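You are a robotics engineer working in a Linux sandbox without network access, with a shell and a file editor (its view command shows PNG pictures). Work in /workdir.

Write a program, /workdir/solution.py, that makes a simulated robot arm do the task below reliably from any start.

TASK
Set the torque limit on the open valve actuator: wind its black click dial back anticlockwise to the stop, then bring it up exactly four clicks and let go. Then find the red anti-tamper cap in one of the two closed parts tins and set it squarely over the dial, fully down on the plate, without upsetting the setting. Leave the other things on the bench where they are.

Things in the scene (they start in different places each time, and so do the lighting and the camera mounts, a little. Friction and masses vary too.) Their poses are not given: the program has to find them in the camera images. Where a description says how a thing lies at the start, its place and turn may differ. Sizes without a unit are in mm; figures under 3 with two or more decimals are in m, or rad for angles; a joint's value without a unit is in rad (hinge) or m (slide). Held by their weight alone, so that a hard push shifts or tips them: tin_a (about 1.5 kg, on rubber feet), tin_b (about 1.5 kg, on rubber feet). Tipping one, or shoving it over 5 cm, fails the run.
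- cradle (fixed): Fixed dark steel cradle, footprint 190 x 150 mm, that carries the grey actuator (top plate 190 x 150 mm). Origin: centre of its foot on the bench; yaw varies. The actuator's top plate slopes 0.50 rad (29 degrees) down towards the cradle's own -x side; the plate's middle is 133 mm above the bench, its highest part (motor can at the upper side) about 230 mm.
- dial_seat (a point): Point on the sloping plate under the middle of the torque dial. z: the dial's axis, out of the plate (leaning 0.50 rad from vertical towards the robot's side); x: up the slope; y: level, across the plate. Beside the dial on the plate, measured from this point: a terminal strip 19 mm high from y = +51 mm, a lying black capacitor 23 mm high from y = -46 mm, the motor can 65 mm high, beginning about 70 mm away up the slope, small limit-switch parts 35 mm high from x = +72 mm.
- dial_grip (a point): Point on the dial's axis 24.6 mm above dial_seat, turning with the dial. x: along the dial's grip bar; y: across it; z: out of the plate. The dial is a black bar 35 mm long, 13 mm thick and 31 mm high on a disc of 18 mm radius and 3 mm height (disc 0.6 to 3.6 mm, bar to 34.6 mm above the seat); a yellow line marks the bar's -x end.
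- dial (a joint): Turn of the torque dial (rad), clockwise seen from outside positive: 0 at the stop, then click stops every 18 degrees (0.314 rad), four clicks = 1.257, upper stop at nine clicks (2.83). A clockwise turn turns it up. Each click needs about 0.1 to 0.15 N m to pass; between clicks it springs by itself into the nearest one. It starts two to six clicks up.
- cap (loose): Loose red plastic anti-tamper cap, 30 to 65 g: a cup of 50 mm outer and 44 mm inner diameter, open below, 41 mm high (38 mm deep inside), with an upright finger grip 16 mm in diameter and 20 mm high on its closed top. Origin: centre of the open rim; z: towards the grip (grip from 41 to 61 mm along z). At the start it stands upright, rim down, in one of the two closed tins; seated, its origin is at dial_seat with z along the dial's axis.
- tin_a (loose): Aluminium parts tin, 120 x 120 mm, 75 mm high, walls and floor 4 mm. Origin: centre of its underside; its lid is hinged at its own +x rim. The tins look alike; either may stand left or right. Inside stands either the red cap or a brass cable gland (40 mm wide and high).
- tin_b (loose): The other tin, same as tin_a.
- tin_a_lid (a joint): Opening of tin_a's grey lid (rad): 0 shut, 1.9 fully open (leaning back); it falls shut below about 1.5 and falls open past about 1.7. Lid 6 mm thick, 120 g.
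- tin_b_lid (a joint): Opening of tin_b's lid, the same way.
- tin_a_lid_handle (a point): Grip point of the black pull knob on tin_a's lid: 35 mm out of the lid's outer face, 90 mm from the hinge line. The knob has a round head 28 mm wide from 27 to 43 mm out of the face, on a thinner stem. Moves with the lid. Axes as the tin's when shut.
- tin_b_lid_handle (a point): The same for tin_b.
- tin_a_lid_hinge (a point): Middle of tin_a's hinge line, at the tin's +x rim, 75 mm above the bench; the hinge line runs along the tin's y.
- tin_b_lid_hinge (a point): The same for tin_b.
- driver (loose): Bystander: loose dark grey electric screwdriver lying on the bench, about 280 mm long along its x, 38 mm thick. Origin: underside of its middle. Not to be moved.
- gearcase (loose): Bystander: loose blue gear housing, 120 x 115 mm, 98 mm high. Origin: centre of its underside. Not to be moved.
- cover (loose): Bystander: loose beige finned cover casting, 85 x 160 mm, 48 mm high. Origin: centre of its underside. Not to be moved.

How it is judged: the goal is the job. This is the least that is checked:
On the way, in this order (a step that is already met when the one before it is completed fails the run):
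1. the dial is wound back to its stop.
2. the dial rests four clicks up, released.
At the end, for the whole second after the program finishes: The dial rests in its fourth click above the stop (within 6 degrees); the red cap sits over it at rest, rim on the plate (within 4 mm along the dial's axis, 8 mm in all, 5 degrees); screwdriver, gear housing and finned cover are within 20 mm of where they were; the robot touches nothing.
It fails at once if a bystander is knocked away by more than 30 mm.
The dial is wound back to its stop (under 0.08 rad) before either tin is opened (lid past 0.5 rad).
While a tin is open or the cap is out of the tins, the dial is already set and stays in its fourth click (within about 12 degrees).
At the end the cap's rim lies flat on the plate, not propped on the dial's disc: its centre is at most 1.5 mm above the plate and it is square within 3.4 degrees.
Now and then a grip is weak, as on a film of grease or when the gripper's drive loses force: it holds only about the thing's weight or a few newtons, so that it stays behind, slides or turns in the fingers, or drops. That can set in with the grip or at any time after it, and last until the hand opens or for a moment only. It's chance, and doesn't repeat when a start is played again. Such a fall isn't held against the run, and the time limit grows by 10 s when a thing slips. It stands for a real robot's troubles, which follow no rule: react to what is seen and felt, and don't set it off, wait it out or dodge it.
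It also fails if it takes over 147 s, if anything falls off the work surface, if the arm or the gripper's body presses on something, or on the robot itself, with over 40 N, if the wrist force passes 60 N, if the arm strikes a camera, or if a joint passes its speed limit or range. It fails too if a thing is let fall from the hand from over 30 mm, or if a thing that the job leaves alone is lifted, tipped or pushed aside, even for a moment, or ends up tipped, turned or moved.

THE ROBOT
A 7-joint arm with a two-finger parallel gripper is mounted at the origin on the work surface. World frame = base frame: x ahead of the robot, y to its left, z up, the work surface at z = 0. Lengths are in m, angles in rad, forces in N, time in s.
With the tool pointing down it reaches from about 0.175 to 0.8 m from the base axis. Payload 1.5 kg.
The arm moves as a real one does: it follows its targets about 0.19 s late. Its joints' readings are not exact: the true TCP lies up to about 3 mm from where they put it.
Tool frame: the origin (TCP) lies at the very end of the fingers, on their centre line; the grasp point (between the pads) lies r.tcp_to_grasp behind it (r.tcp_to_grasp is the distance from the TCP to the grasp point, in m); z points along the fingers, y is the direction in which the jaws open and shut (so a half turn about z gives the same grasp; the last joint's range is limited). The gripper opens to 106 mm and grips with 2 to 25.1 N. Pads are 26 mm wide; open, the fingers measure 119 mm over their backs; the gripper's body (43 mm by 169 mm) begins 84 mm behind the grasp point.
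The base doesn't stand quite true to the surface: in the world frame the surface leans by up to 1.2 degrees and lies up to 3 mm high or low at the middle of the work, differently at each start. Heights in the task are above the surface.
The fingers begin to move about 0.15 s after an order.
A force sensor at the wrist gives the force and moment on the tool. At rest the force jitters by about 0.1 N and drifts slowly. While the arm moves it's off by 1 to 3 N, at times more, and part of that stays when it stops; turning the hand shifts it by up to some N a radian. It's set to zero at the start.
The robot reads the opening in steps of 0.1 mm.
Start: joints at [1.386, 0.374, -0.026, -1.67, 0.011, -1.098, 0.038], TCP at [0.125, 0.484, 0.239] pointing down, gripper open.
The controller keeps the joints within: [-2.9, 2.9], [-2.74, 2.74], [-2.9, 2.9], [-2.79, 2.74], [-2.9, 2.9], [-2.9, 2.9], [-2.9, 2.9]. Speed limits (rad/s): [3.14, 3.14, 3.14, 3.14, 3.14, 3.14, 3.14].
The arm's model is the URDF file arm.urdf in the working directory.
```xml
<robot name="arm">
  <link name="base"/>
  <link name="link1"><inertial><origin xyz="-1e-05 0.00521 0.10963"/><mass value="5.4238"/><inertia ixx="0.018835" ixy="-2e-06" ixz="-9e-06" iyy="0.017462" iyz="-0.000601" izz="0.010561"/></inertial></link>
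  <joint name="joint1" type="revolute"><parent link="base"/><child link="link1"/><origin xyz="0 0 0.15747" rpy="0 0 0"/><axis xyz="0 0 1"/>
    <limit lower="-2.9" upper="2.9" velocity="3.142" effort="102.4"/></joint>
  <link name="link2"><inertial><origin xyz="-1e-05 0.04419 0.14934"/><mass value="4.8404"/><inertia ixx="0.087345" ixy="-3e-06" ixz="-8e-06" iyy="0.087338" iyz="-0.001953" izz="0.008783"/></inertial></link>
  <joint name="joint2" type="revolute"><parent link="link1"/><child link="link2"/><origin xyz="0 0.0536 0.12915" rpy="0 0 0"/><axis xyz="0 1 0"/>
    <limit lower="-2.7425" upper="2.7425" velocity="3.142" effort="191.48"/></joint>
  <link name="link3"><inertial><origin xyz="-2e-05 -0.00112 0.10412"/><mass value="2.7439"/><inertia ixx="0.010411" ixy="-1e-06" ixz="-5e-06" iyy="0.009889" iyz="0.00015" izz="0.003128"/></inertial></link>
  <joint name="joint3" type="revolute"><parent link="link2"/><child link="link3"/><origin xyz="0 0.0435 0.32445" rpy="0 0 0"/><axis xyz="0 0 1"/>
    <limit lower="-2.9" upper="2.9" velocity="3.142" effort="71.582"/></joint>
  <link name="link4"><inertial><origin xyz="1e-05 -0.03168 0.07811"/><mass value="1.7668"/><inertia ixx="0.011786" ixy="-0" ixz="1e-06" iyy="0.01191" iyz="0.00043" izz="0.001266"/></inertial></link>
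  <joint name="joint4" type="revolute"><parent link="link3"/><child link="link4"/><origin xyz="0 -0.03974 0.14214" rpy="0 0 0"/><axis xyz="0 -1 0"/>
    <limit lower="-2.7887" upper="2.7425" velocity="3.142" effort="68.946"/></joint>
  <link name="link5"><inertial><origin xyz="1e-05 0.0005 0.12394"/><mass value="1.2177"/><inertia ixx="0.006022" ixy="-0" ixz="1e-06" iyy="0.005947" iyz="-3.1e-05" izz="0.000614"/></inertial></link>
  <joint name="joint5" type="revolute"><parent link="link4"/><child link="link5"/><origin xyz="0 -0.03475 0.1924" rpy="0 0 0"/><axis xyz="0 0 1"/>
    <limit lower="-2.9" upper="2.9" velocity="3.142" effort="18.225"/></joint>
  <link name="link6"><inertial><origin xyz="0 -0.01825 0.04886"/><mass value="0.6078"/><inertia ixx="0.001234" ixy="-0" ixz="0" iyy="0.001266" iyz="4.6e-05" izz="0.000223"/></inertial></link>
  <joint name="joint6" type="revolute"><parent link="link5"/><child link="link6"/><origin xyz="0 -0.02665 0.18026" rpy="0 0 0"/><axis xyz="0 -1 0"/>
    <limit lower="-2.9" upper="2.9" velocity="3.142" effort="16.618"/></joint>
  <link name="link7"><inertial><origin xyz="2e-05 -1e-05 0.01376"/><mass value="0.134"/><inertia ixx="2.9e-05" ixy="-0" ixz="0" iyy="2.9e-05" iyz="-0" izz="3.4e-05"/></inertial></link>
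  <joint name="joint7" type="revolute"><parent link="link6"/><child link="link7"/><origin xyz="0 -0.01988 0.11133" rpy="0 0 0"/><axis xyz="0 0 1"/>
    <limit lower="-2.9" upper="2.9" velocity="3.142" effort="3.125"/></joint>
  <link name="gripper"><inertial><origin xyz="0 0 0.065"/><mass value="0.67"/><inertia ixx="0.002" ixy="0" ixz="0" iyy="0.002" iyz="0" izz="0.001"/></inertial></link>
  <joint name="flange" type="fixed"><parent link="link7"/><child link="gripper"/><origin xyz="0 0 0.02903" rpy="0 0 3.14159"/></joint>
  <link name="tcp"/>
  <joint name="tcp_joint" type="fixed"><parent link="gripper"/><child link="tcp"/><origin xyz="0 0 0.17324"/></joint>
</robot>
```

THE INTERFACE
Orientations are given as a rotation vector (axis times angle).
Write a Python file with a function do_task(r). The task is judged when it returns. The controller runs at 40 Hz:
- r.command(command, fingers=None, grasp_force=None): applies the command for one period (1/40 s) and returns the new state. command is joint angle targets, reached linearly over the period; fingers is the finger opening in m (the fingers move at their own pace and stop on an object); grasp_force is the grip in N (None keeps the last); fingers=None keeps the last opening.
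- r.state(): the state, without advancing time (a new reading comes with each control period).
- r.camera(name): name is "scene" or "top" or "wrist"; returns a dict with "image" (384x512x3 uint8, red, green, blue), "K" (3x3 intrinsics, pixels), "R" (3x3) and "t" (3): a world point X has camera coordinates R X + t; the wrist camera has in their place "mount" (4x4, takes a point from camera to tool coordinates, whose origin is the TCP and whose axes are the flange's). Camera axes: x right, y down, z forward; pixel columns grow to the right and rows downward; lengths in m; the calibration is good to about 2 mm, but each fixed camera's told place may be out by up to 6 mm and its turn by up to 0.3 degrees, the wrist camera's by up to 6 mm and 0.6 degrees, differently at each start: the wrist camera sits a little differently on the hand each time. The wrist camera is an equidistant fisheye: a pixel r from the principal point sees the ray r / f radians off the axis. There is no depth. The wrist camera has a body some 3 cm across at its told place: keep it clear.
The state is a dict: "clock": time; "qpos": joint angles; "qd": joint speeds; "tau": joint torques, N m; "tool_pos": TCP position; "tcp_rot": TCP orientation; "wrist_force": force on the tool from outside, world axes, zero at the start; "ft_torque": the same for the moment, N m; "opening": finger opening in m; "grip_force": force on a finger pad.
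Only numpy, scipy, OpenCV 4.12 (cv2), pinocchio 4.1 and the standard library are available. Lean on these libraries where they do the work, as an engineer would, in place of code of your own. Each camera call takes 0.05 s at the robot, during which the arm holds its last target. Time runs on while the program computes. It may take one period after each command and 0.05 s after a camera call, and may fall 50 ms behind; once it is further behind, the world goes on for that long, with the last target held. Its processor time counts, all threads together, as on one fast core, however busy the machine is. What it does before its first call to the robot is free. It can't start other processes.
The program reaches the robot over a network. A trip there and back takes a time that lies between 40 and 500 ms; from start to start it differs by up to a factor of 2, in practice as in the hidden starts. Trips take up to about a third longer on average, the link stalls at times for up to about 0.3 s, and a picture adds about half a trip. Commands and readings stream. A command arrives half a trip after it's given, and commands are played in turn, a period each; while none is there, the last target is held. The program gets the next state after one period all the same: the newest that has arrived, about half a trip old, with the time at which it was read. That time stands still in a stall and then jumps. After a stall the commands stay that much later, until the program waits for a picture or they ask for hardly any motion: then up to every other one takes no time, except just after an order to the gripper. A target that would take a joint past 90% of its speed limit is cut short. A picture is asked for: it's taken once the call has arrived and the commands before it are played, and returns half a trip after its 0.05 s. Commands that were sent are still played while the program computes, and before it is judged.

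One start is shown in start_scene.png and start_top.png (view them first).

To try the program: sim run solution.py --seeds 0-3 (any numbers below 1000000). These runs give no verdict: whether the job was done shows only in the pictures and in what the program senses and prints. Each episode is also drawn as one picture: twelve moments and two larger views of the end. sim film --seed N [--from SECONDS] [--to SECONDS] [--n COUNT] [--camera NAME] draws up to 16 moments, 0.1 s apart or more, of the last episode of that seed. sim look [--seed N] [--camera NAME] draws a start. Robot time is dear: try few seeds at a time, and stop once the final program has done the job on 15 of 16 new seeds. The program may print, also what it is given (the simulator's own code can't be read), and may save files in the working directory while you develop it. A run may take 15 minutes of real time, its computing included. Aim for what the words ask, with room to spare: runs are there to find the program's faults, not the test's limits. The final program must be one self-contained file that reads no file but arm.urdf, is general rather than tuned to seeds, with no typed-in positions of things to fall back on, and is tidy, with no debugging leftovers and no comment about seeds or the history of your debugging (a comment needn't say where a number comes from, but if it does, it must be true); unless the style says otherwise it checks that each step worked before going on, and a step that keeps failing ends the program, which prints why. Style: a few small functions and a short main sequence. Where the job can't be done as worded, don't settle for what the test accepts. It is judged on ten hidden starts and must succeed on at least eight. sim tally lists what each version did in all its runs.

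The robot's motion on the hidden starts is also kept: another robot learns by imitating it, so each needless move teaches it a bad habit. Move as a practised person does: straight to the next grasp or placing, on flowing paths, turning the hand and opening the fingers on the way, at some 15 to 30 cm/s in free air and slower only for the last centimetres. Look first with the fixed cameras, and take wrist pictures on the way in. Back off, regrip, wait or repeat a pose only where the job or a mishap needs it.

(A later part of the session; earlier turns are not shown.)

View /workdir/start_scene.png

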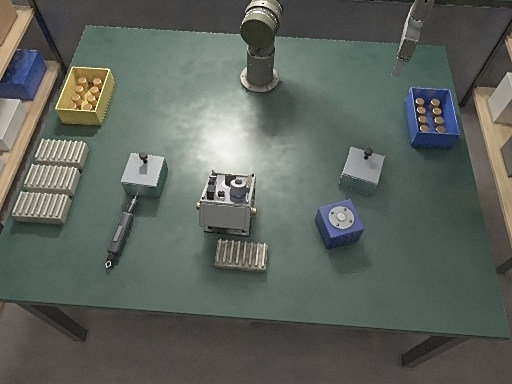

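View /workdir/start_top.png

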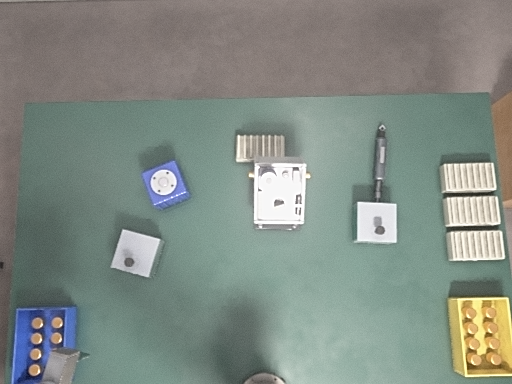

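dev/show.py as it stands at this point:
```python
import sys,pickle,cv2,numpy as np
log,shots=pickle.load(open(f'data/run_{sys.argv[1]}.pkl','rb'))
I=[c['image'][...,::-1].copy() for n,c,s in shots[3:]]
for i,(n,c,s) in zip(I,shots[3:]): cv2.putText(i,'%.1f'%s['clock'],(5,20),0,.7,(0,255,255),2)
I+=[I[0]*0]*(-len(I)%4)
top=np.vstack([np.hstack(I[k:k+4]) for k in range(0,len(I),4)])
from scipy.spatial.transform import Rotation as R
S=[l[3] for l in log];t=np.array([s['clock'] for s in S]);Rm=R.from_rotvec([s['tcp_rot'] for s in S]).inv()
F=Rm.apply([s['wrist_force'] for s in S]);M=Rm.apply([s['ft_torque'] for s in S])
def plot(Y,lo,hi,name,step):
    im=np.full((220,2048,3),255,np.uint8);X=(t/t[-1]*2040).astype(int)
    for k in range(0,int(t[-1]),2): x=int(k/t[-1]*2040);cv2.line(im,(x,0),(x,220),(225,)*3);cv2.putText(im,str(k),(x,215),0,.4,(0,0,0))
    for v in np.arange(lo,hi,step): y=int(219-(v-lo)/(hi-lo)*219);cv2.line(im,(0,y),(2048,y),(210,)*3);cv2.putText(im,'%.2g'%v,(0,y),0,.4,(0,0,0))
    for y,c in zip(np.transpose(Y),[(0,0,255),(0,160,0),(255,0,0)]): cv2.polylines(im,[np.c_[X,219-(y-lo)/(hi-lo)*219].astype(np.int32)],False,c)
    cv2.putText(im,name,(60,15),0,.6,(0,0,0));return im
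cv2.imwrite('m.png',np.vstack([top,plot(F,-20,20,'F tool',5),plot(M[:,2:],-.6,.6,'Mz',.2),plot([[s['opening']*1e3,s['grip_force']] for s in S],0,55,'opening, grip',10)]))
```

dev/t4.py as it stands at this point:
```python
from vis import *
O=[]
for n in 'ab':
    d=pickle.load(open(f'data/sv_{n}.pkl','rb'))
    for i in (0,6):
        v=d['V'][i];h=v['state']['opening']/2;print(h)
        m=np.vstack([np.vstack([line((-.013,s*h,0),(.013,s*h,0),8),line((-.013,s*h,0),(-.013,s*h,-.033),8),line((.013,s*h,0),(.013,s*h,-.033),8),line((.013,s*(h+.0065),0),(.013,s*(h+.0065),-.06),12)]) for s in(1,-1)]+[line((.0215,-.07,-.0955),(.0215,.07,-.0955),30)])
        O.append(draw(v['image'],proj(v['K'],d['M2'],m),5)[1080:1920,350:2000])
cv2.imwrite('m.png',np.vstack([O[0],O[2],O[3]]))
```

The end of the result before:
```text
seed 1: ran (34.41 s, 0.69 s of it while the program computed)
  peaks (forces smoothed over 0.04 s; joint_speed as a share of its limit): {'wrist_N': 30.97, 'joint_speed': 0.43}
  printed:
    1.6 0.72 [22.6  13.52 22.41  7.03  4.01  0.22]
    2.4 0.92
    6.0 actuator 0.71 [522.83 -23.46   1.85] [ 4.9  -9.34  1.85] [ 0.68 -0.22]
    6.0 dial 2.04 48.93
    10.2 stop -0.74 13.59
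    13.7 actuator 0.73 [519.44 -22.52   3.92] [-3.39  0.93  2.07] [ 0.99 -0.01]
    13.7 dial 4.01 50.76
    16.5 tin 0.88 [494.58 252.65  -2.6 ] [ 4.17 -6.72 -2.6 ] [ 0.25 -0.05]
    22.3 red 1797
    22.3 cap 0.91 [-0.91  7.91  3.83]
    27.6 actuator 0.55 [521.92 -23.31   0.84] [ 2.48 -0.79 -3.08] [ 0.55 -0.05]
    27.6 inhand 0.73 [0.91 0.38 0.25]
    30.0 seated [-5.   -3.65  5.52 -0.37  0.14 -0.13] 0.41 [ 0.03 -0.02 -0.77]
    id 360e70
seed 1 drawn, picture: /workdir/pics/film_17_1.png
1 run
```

```bash
cd /workdir; python3 dev/show.py 360e70
```

View /workdir/m.png

View /workdir/pics/film_17_1.png

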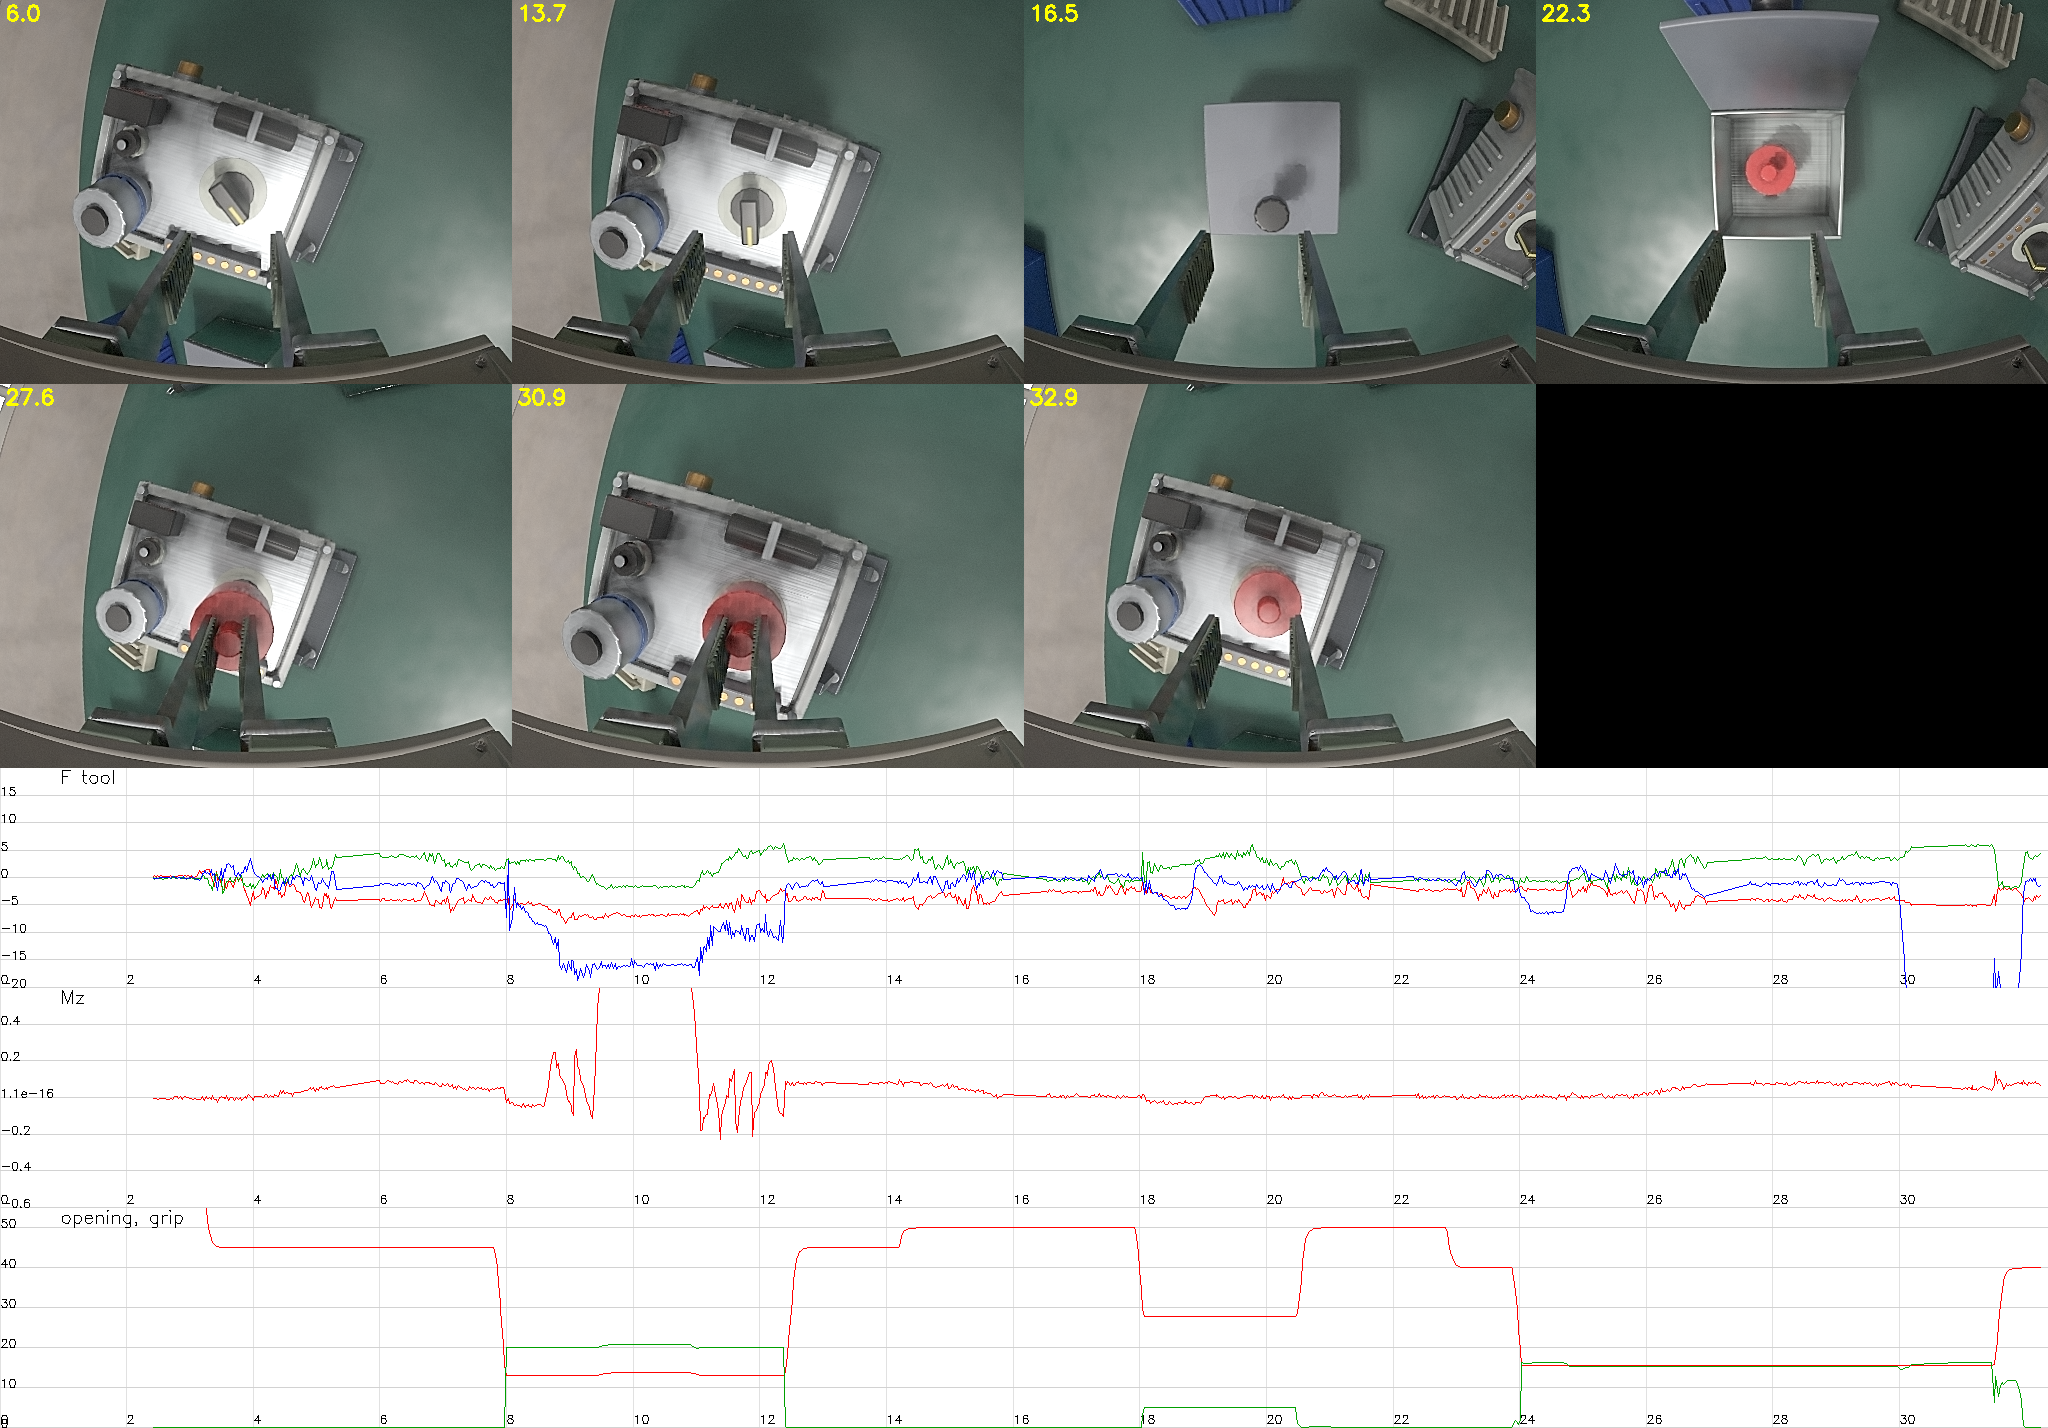

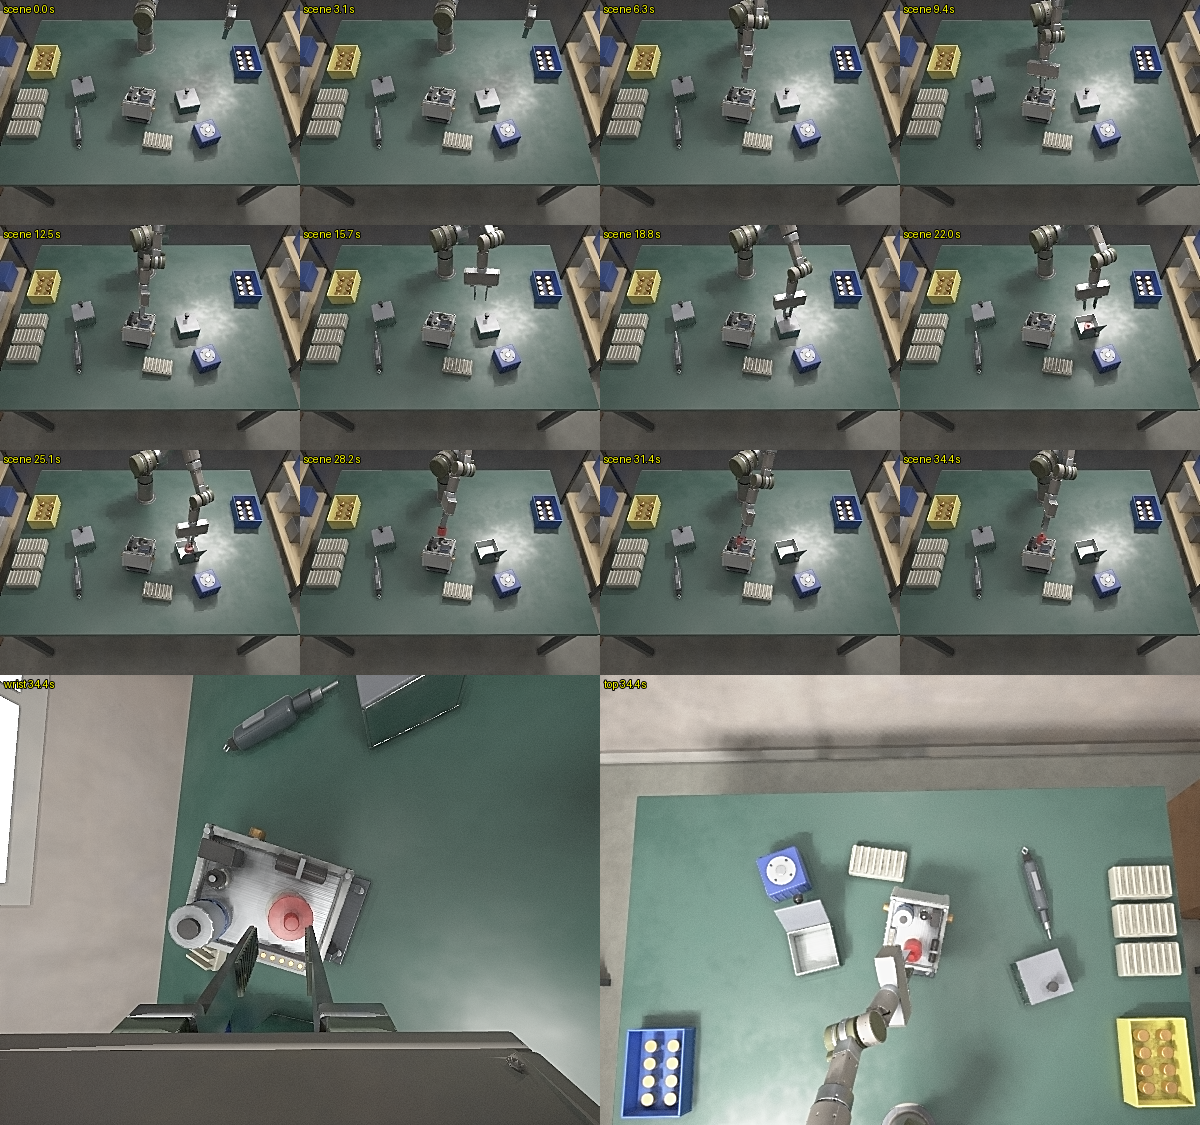

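```bash
cd /workdir; cat > dev/t11.py <<'E'
exec(open('dev/p1.py').read()+open('dev/p2.py').read())
import pickle,time
np.set_printoptions(precision=2,suppress=True,linewidth=200)
def DEBUG(*a):pass
log,shots=pickle.load(open('data/run_360e70.pkl','rb'))
for a,b in((7.5,8.8),(23.4,24.8),(29.6,30.3),(31.2,32)):
  for q,f,g,s in log[::2]:
    if a<s['clock']<b: H=hand_pose(s['qpos']);print(round(s['clock'],2),hand_pose(q)[:3,3]*1e3,H[:3,3]*1e3,s['wrist_force']@H[:3,:3],round(s['opening']*1e3,1),round(s['grip_force'],1),f)
  print()
M=measure_mount(shots[2][1],pose(),.1059)
for n,c,s in shots[2:]:
    v=View(c,M);F=finger_outline(s['opening'])[30:];T=v.fit(F,np.eye(4),(0,0,0,0,0,0));
    px,nr=v.trace(F,T);st=np.arange(-4,4.1,.25);pr=sample(v.image,px[:,None]+st[:,None]*nr[:,None]);sl=norm(pr[:,4:]-pr[:,:-4],axis=2)
    print(round(s['opening']*1e3),[float(st[2:-2][sl[o+a:o+b].mean(0).argmax()]) for o in(0,45) for a,b in((0,12),(12,24),(24,40))])
O=[]
for j in (2,5,9):
    n,c,s=shots[j];v=View(c,M);o=cv2.resize(c['image'][...,::-1],None,fx=10,fy=10,interpolation=cv2.INTER_CUBIC);h=s['opening']/2
    for p in v.trace(np.vstack([finger_outline(s['opening'])]+[line((.013,k*h,0),(.013,k*(h+.0065),0),3) for k in(1,-1)]),np.eye(4))[0]: cv2.circle(o,tuple(np.rint(p*10+4.5).astype(int).tolist()),3,(0,0,255),-1)
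    O.append(o[2200:2900,1200:3500])
cv2.imwrite('m.png',np.vstack(O))
E
python3 dev/t11.py
```

View /workdir/m.png

```text
7.54 [492.96 -17.45 131.38] [487.78 -16.18 141.8 ] [-4.66  2.33 -1.46] 45.0 0.0 0
7.6 [492.96 -17.45 131.38] [489.18 -16.67 137.67] [-4.72  1.89 -0.49] 45.0 0.0 0
7.65 [492.96 -17.45 131.38] [490.31 -17.02 135.07] [-3.82  2.43 -0.91] 45.0 0.0 0
7.7 [492.96 -17.45 131.38] [491.3  -17.23 133.43] [-3.96  1.95 -0.99] 45.0 0.0 0
7.75 [492.96 -17.45 131.38] [491.95 -17.33 132.49] [-3.51  2.11 -1.52] 45.0 0.0 0
7.8 [492.96 -17.45 131.38] [492.37 -17.39 132.04] [-4.06  1.76 -1.83] 45.0 0.0 0
7.85 [492.96 -17.45 131.38] [492.65 -17.39 131.86] [-4.66  1.68 -1.28] 40.1 0.0 0
7.9 [492.96 -17.45 131.38] [492.83 -17.36 131.78] [-4.23  1.78 -1.11] 31.2 0.0 0
7.92 [492.96 -17.45 131.38] [492.89 -17.34 131.76] [-4.19  2.   -1.16] 26.2 0.0 0
7.97 [492.96 -17.45 131.38] [492.96 -17.32 131.72] [-3.95  1.65 -0.97] 15.4 0.0 0
8.03 [492.96 -17.45 131.38] [492.31 -17.77 131.49] [-3.76  3.44  3.04] 13.0 20.0 None
8.1 [492.96 -17.45 131.38] [492.36 -17.8  131.42] [-5.04  2.72 -7.54] 13.0 20.0 None
8.15 [492.96 -17.45 131.38] [492.35 -17.8  131.43] [-4.83  2.39 -5.5 ] 13.0 20.0 None
8.2 [492.96 -17.46 131.38] [492.35 -17.79 131.43] [-5.    2.34 -5.24] 13.0 20.0 None
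8.22 [492.96 -17.46 131.39] [492.34 -17.79 131.44] [-4.69  3.18 -5.05] 13.0 20.0 None
8.27 [492.96 -17.46 131.39] [492.34 -17.79 131.43] [-4.89  3.13 -5.21] 13.0 20.0 None
8.32 [492.96 -17.47 131.39] [492.35 -17.79 131.43] [-4.8   3.37 -6.27] 13.0 20.0 None
8.37 [492.96 -17.47 131.39] [492.35 -17.79 131.42] [-4.69  3.35 -7.27] 13.0 20.0 None
8.41 [492.96 -17.47 131.39] [492.35 -17.79 131.42] [-5.08  3.09 -7.95] 13.0 20.0 None
8.46 [492.96 -17.47 131.39] [492.36 -17.79 131.42] [-4.96  3.27 -8.62] 13.0 20.0 None
8.51 [492.96 -17.47 131.39] [492.36 -17.79 131.41] [-4.73  3.31 -8.55] 13.0 20.0 None
8.57 [492.96 -17.47 131.39] [492.36 -17.79 131.41] [-5.18  3.37 -8.84] 13.0 20.0 None
8.62 [492.96 -17.47 131.39] [492.36 -17.79 131.41] [-5.35  3.13 -8.83] 13.0 20.0 None
8.67 [492.96 -17.47 131.39] [492.36 -17.81 131.41] [ -5.89   3.44 -10.29] 13.0 20.0 None
8.74 [492.96 -17.46 131.39] [492.4  -17.82 131.4 ] [ -6.39   3.28 -12.16] 13.0 20.0 None
8.79 [492.96 -17.46 131.38] [492.43 -17.78 131.4 ] [ -6.7    2.87 -12.99] 13.0 20.0 None

23.43 [493.64 260.45  47.35] [490.35 259.52  93.87] [-2.19 -1.61  0.22] 40.0 0.0 0
23.48 [493.64 260.45  47.35] [491.39 260.13  82.69] [-2.83  0.46  1.29] 40.0 0.0 0
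23.53 [493.64 260.45  47.35] [491.98 260.38  73.05] [-2.53 -0.16  0.9 ] 40.0 0.0 0
23.57 [493.64 260.45  47.35] [492.25 260.4   67.6 ] [-3.74 -0.82  0.31] 40.0 0.0 0
23.61 [493.64 260.45  47.35] [492.52 260.35  61.9 ] [-2.69 -0.09 -0.25] 40.0 0.0 0
23.66 [493.64 260.45  47.35] [492.74 260.36  56.59] [-3.38 -0.01  0.12] 40.0 0.0 0
23.71 [493.64 260.45  47.35] [492.9  260.46  52.93] [-2.5  -0.18  0.5 ] 40.0 0.0 0
23.78 [493.64 260.45  47.35] [493.39 260.58  50.01] [-2.2  -0.21 -0.17] 40.0 0.0 0
23.83 [493.64 260.45  47.35] [493.65 260.67  49.1 ] [-2.19  0.21 -0.22] 40.0 0.0 0
23.88 [493.64 260.45  47.35] [493.79 260.8   48.64] [-2.38 -0.61 -0.07] 39.8 0.0 0
23.91 [493.64 260.45  47.35] [493.84 260.8   48.5 ] [-2.6  -0.32 -0.81] 37.5 0.5 0
23.96 [493.64 260.45  47.35] [494.33 260.96  48.79] [-2.01 -0.7  -2.3 ] 29.5 1.1 0
24.01 [493.64 260.45  47.35] [494.75 261.29  48.86] [-1.71 -0.24 -3.06] 19.4 1.8 0
24.07 [493.64 260.45  47.35] [494.93 261.11  48.85] [-2.45 -0.84 -3.74] 15.5 15.9 None
24.12 [493.64 260.45  47.41] [494.91 261.13  48.84] [-2.05 -0.06 -4.59] 15.5 16.0 None
24.18 [493.64 260.45  47.8 ] [494.92 261.12  48.83] [-2.25 -0.65 -6.13] 15.5 16.1 None
24.23 [493.65 260.45  48.94] [494.92 261.13  48.82] [-2.25 -0.61 -6.35] 15.5 16.1 None
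24.28 [493.66 260.46  51.14] [494.92 261.12  48.82] [-2.29 -0.7  -6.62] 15.5 16.1 None
24.33 [493.67 260.47  54.6 ] [494.92 261.12  48.82] [-2.23 -0.69 -6.56] 15.5 16.1 None
24.38 [493.71 260.49  59.59] [494.92 261.12  48.82] [-2.16 -0.7  -6.6 ] 15.5 16.1 None
24.43 [493.77 260.53  66.44] [494.92 261.12  48.82] [-2.13 -0.54 -6.24] 15.5 16.1 None
24.48 [493.86 260.6   75.38] [494.92 261.12  48.82] [-2.35 -0.49 -6.46] 15.5 16.1 None
24.52 [493.96 260.66  86.39] [494.92 261.12  48.82] [-2.11 -0.72 -6.25] 15.5 16.1 None
24.53 [494.03 260.71  99.08] [494.92 261.12  48.82] [-2.42 -0.83 -6.54] 15.5 16.1 None
24.57 [494.04 260.63 112.75] [494.92 261.12  48.82] [-2.42 -0.56 -6.45] 15.5 16.1 None
24.62 [493.97 260.17 126.69] [494.92 261.12  48.82] [-2.39 -1.01 -6.32] 15.5 16.1 None
24.68 [493.79 259.06 140.59] [494.92 261.13  48.82] [-2.22 -0.69 -6.27] 15.5 16.1 None
24.69 [493.48 257.09 154.37] [494.92 261.12  48.82] [-2.21 -0.72 -6.23] 15.5 16.1 None
24.71 [493.02 254.28 168.02] [494.91 261.12  48.82] [-2.07 -0.68 -5.39] 15.5 16.1 None
24.76 [492.47 250.86 181.55] [494.51 260.95  48.87] [-0.47 -1.17 -1.17] 15.5 15.6 None

29.65 [477.2  -14.81 157.44] [474.57 -14.2  162.54] [-3.91  3.62 -0.95] 15.5 15.1 None
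29.7 [477.21 -14.81 157.43] [474.78 -14.25 162.07] [-4.18  3.51 -0.72] 15.5 15.1 None
29.86 [477.21 -14.81 157.43] [475.43 -14.43 160.65] [-3.98  3.13 -1.18] 15.5 15.1 None
29.89 [477.21 -14.81 157.43] [475.56 -14.48 160.34] [-3.84  3.28 -0.96] 15.5 15.1 None
29.94 [477.21 -14.81 157.43] [475.77 -14.54 159.88] [-4.16  3.52 -1.15] 15.5 15.1 None
29.99 [477.21 -14.81 157.43] [475.99 -14.61 159.44] [-4.47  3.48 -3.8 ] 15.5 14.7 None
30.07 [477.21 -14.81 157.43] [476.24 -14.72 159.36] [ -4.23   3.91 -15.16] 15.5 14.7 None
30.12 [477.21 -14.81 157.43] [476.29 -14.82 159.34] [ -4.64   4.54 -21.48] 15.5 15.0 None
30.18 [477.21 -14.81 157.43] [476.33 -14.86 159.32] [ -4.78   5.1  -23.16] 15.5 15.4 None
30.18 [477.21 -14.81 157.43] [476.34 -14.87 159.31] [ -5.11   5.59 -25.89] 15.5 15.6 None

31.23 [477.12 -14.77 157.59] [476.37 -14.89 159.26] [ -5.01   6.02 -32.4 ] 15.5 16.1 None
31.28 [476.79 -14.6  158.21] [476.37 -14.89 159.26] [ -4.85   5.88 -32.41] 15.5 16.1 None
31.4 [476.04 -14.2  159.63] [476.37 -14.89 159.26] [ -5.06   5.94 -32.39] 15.5 16.1 None
31.45 [474.75 -13.53 162.04] [476.37 -14.89 159.26] [ -4.98   6.   -32.55] 15.5 16.1 None
31.52 [472.97 -12.59 165.35] [477.27 -14.93 159.3 ] [ -5.07   3.44 -26.95] 18.0 12.6 None
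31.57 [470.82 -11.48 169.28] [480.42 -14.26 160.97] [ -1.86  -1.68 -17.12] 26.0 7.8 None
31.62 [468.51 -10.29 173.49] [480.99 -14.13 161.32] [ -2.    -0.76 -23.65] 34.5 11.1 None
31.66 [466.17  -9.08 177.74] [481.39 -13.87 161.6 ] [ -1.87  -1.6  -22.83] 37.7 10.9 None
31.71 [463.82  -7.88 181.99] [481.67 -13.81 161.77] [ -2.25  -1.66 -24.5 ] 39.1 11.6 None
31.76 [461.48  -6.67 186.23] [481.79 -13.77 161.85] [ -2.23  -2.14 -24.62] 39.6 11.6 None
31.82 [459.22  -5.51 190.32] [481.79 -13.76 161.85] [ -2.    -1.7  -25.13] 39.9 11.7 None
31.87 [457.2   -4.49 193.94] [481.77 -13.76 161.9 ] [ -2.29  -1.88 -22.58] 39.9 10.6 None
31.92 [455.61  -3.69 196.76] [480.72 -13.73 161.58] [ -3.04  -0.81 -13.63] 39.9 6.5 None
31.96 [454.56  -3.17 198.62] [478.43 -13.8  160.82] [-3.81  1.97 -3.01] 40.0 0.7 None
31.99 [454.02  -2.9  199.57] [476.11 -13.96 160.16] [-3.87  4.48 -0.7 ] 40.0 0.0 None

106 [0.0, -0.25, 0.0, 0.0, 0.25, 0.0]
45 [-0.5, 0.5, 0.75, 0.75, -1.25, -0.75]
45 [-0.5, 1.0, 0.75, 0.75, -1.25, -0.5]
50 [0.0, -0.25, 0.75, 0.75, -0.25, -0.5]
50 [0.0, -0.25, 0.75, 0.75, -0.25, -0.5]
15 [2.75, -3.5, 1.25, 3.5, -1.0, -1.25]
15 [2.75, -3.5, 1.5, 3.5, -1.0, -1.25]
40 [-0.75, 1.0, 0.75, 0.75, -0.75, -0.5]
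```

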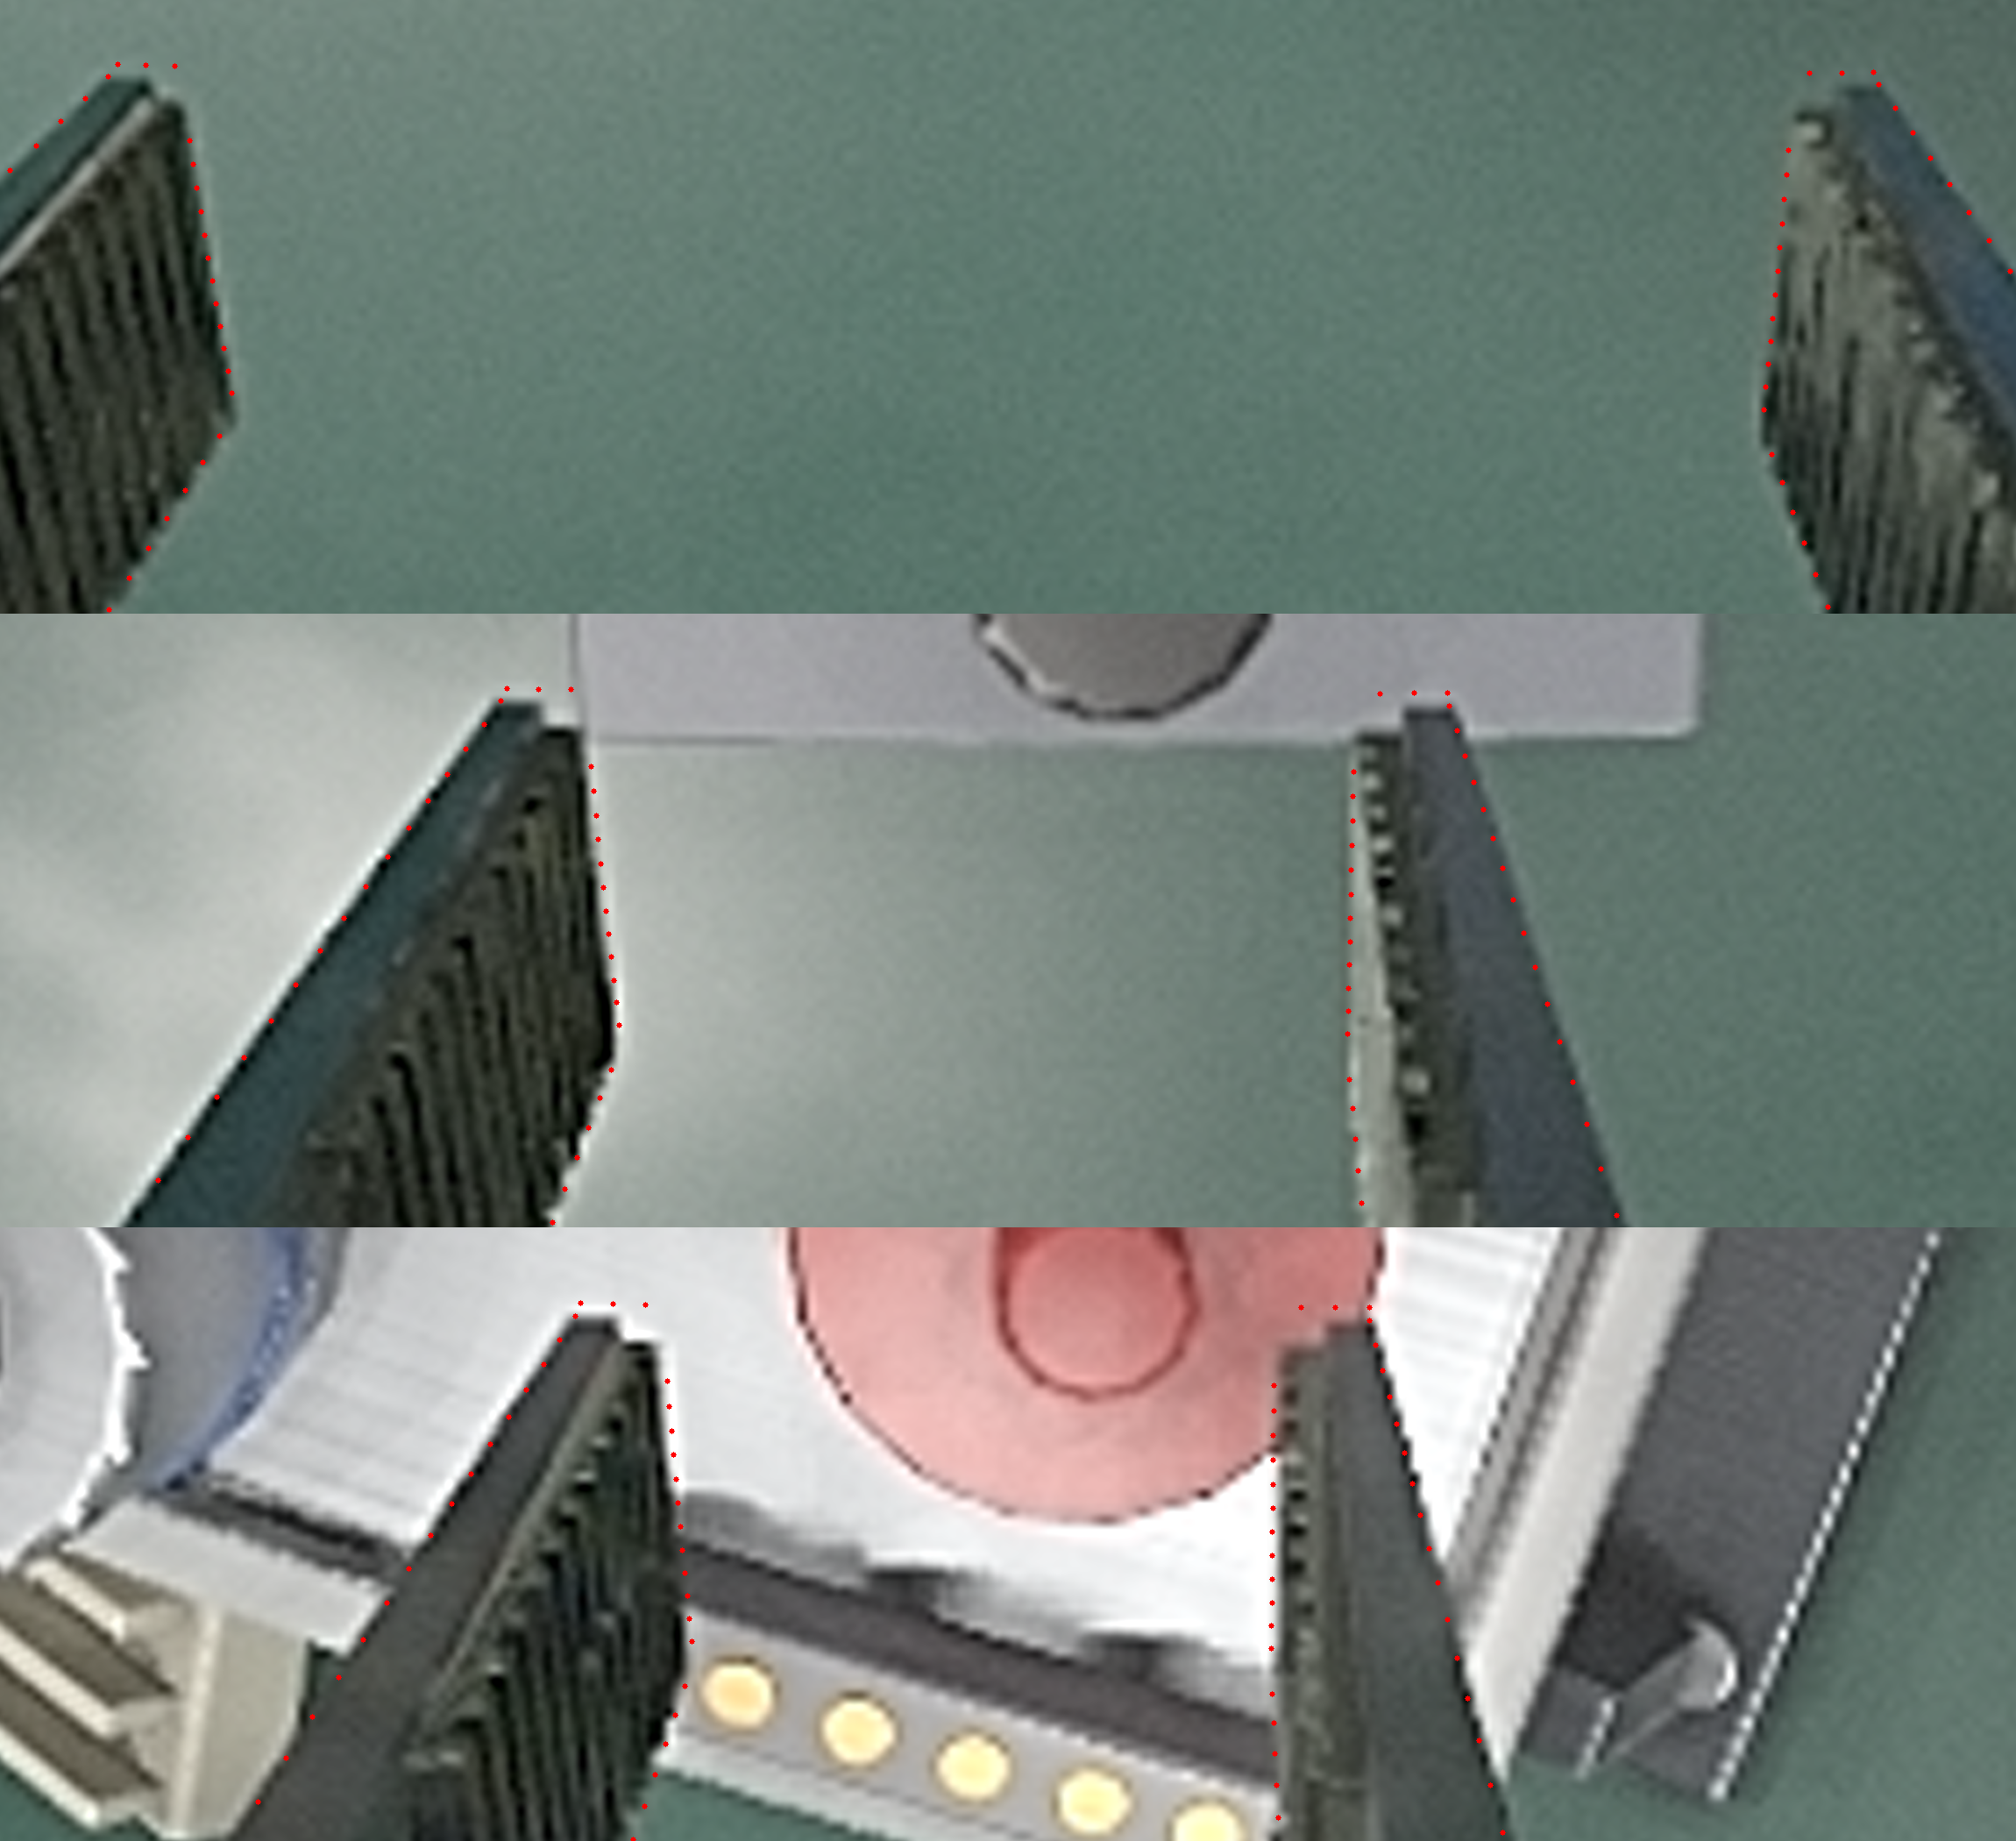

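```bash
cd /workdir; cat > dev/t12.py <<'E'
exec(open('dev/p1.py').read()+open('dev/p2.py').read())
import pickle
np.set_printoptions(precision=2,suppress=True,linewidth=200)
def DEBUG(*a):pass
log,shots=pickle.load(open('data/run_360e70.pkl','rb'))
G=[[(c,s['opening']) for n,c,s in shots[2:] if s['opening']>.03],[]]
for k,n in enumerate('ab'):
    G[k]+=[(v,v['state']['opening']) for v in pickle.load(open(f'data/sv_{n}.pkl','rb'))['V'][:9]]
M=[measure_mount(g[0][0],pose(),.1059) for g in G]
g0=np.array([.0116,-.0034,-.0007,.0129,.00525,.008,.0023,.0204,-.1034,0])
def model(g,o):
    w,z0,hy,wb,b0,b1,c,xb,zb,hy2=g;h=o/2
    e=[line((-.011,h+hy,z0),(.010,h+hy,z0),12),line((-w,h+hy,-.005),(-w,h+hy,-.048),12),line((wb,h+b0,0),(wb,h+b1,-.06),16),line((-wb,h+c,-.06),(-wb,h+c,-.075),5),line((wb,h+.0035,0),(wb,h+.005,0),3),line((w,h+.0008,z0),(w,h+.0018,z0),2)]
    return np.vstack([line((xb,-.025,zb),(xb,.05,zb),30)]+e+[x*[1,-1,1] for x in e])
V=[(k,View(c,M[k]),o) for k in(0,1) for c,o in G[k]];x=np.r_[g0,np.zeros(12)]
def cam(x,k): return M[k]@pose(*x[10+6*k:16+6*k].reshape(2,3))
for reach in(3,3,2,2,1.5,1.5):
    E=[]
    for k,v,o in V:
        v.camera=cam(x,k);px,nr=v.trace(model(x[:10],o),np.eye(4));st=np.arange(-reach-.5,reach+.6,.25);pr=sample(v.image,px[:,None]+st[:,None]*nr[:,None]);sl=norm(pr[:,4:]-pr[:,:-4],axis=2);st=st[2:-2];p=sl.argmax(1)
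        E.append((px+st[p,None]*nr,nr,np.clip(sl.max(1)/15,0,1)*(abs(st[p])<reach)))
    def res(x):
        R=[]
        for (k,v,o),(t,n,w) in zip(V,E): v.camera=cam(x,k);R.append(w*((v.project(model(x[:10],o)[:,0])-t)*n).sum(1))
        return np.concatenate(R+[(x[:10]-g0)/.02,x[10:]/np.tile([.02]*3+[.001]*3,2)])
    x=least_squares(res,x,loss='cauchy',f_scale=.5,x_scale=.001).x;print(x*1e3)
E
python3 dev/t12.py
```

```text
[  12.03   -1.99   -0.12   12.79    6.16    8.84    2.7    24.72 -106.5    -0.      0.19   -0.72   -0.33    0.2     0.24    0.53   -0.27   -0.67   -0.32   -0.22    2.77   -1.01]
[  11.94   -1.89   -0.1    12.79    6.19    8.84    2.7    28.92 -110.      0.      0.21   -0.72   -0.3     0.13    0.24    0.73   -0.31   -0.66   -0.39   -0.06    3.03   -1.13]
[  11.95   -1.91   -0.11   12.78    6.19    8.84    2.68   27.88 -109.13   -0.      0.16   -0.72   -0.31    0.09    0.52    0.69   -0.36   -0.65   -0.37   -0.03    3.37   -1.03]
[  11.95   -1.89   -0.1    12.79    6.19    8.85    2.7    23.51 -105.47   -0.      0.19   -0.73   -0.33    0.11    0.36    0.63   -0.34   -0.69   -0.34   -0.09    3.33   -0.97]
[  11.96   -1.87   -0.12   12.77    6.18    8.83    2.67   27.36 -108.66    0.      0.18   -0.73   -0.24   -0.01    0.39    0.7    -0.32   -0.65   -0.28   -0.04    3.16   -0.9 ]
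[  11.95   -1.89   -0.13   12.78    6.17    8.82    2.67   22.41 -104.55   -0.      0.19   -0.71   -0.26    0.07    0.43    0.86   -0.35   -0.67   -0.26   -0.11    3.3    -1.14]
```

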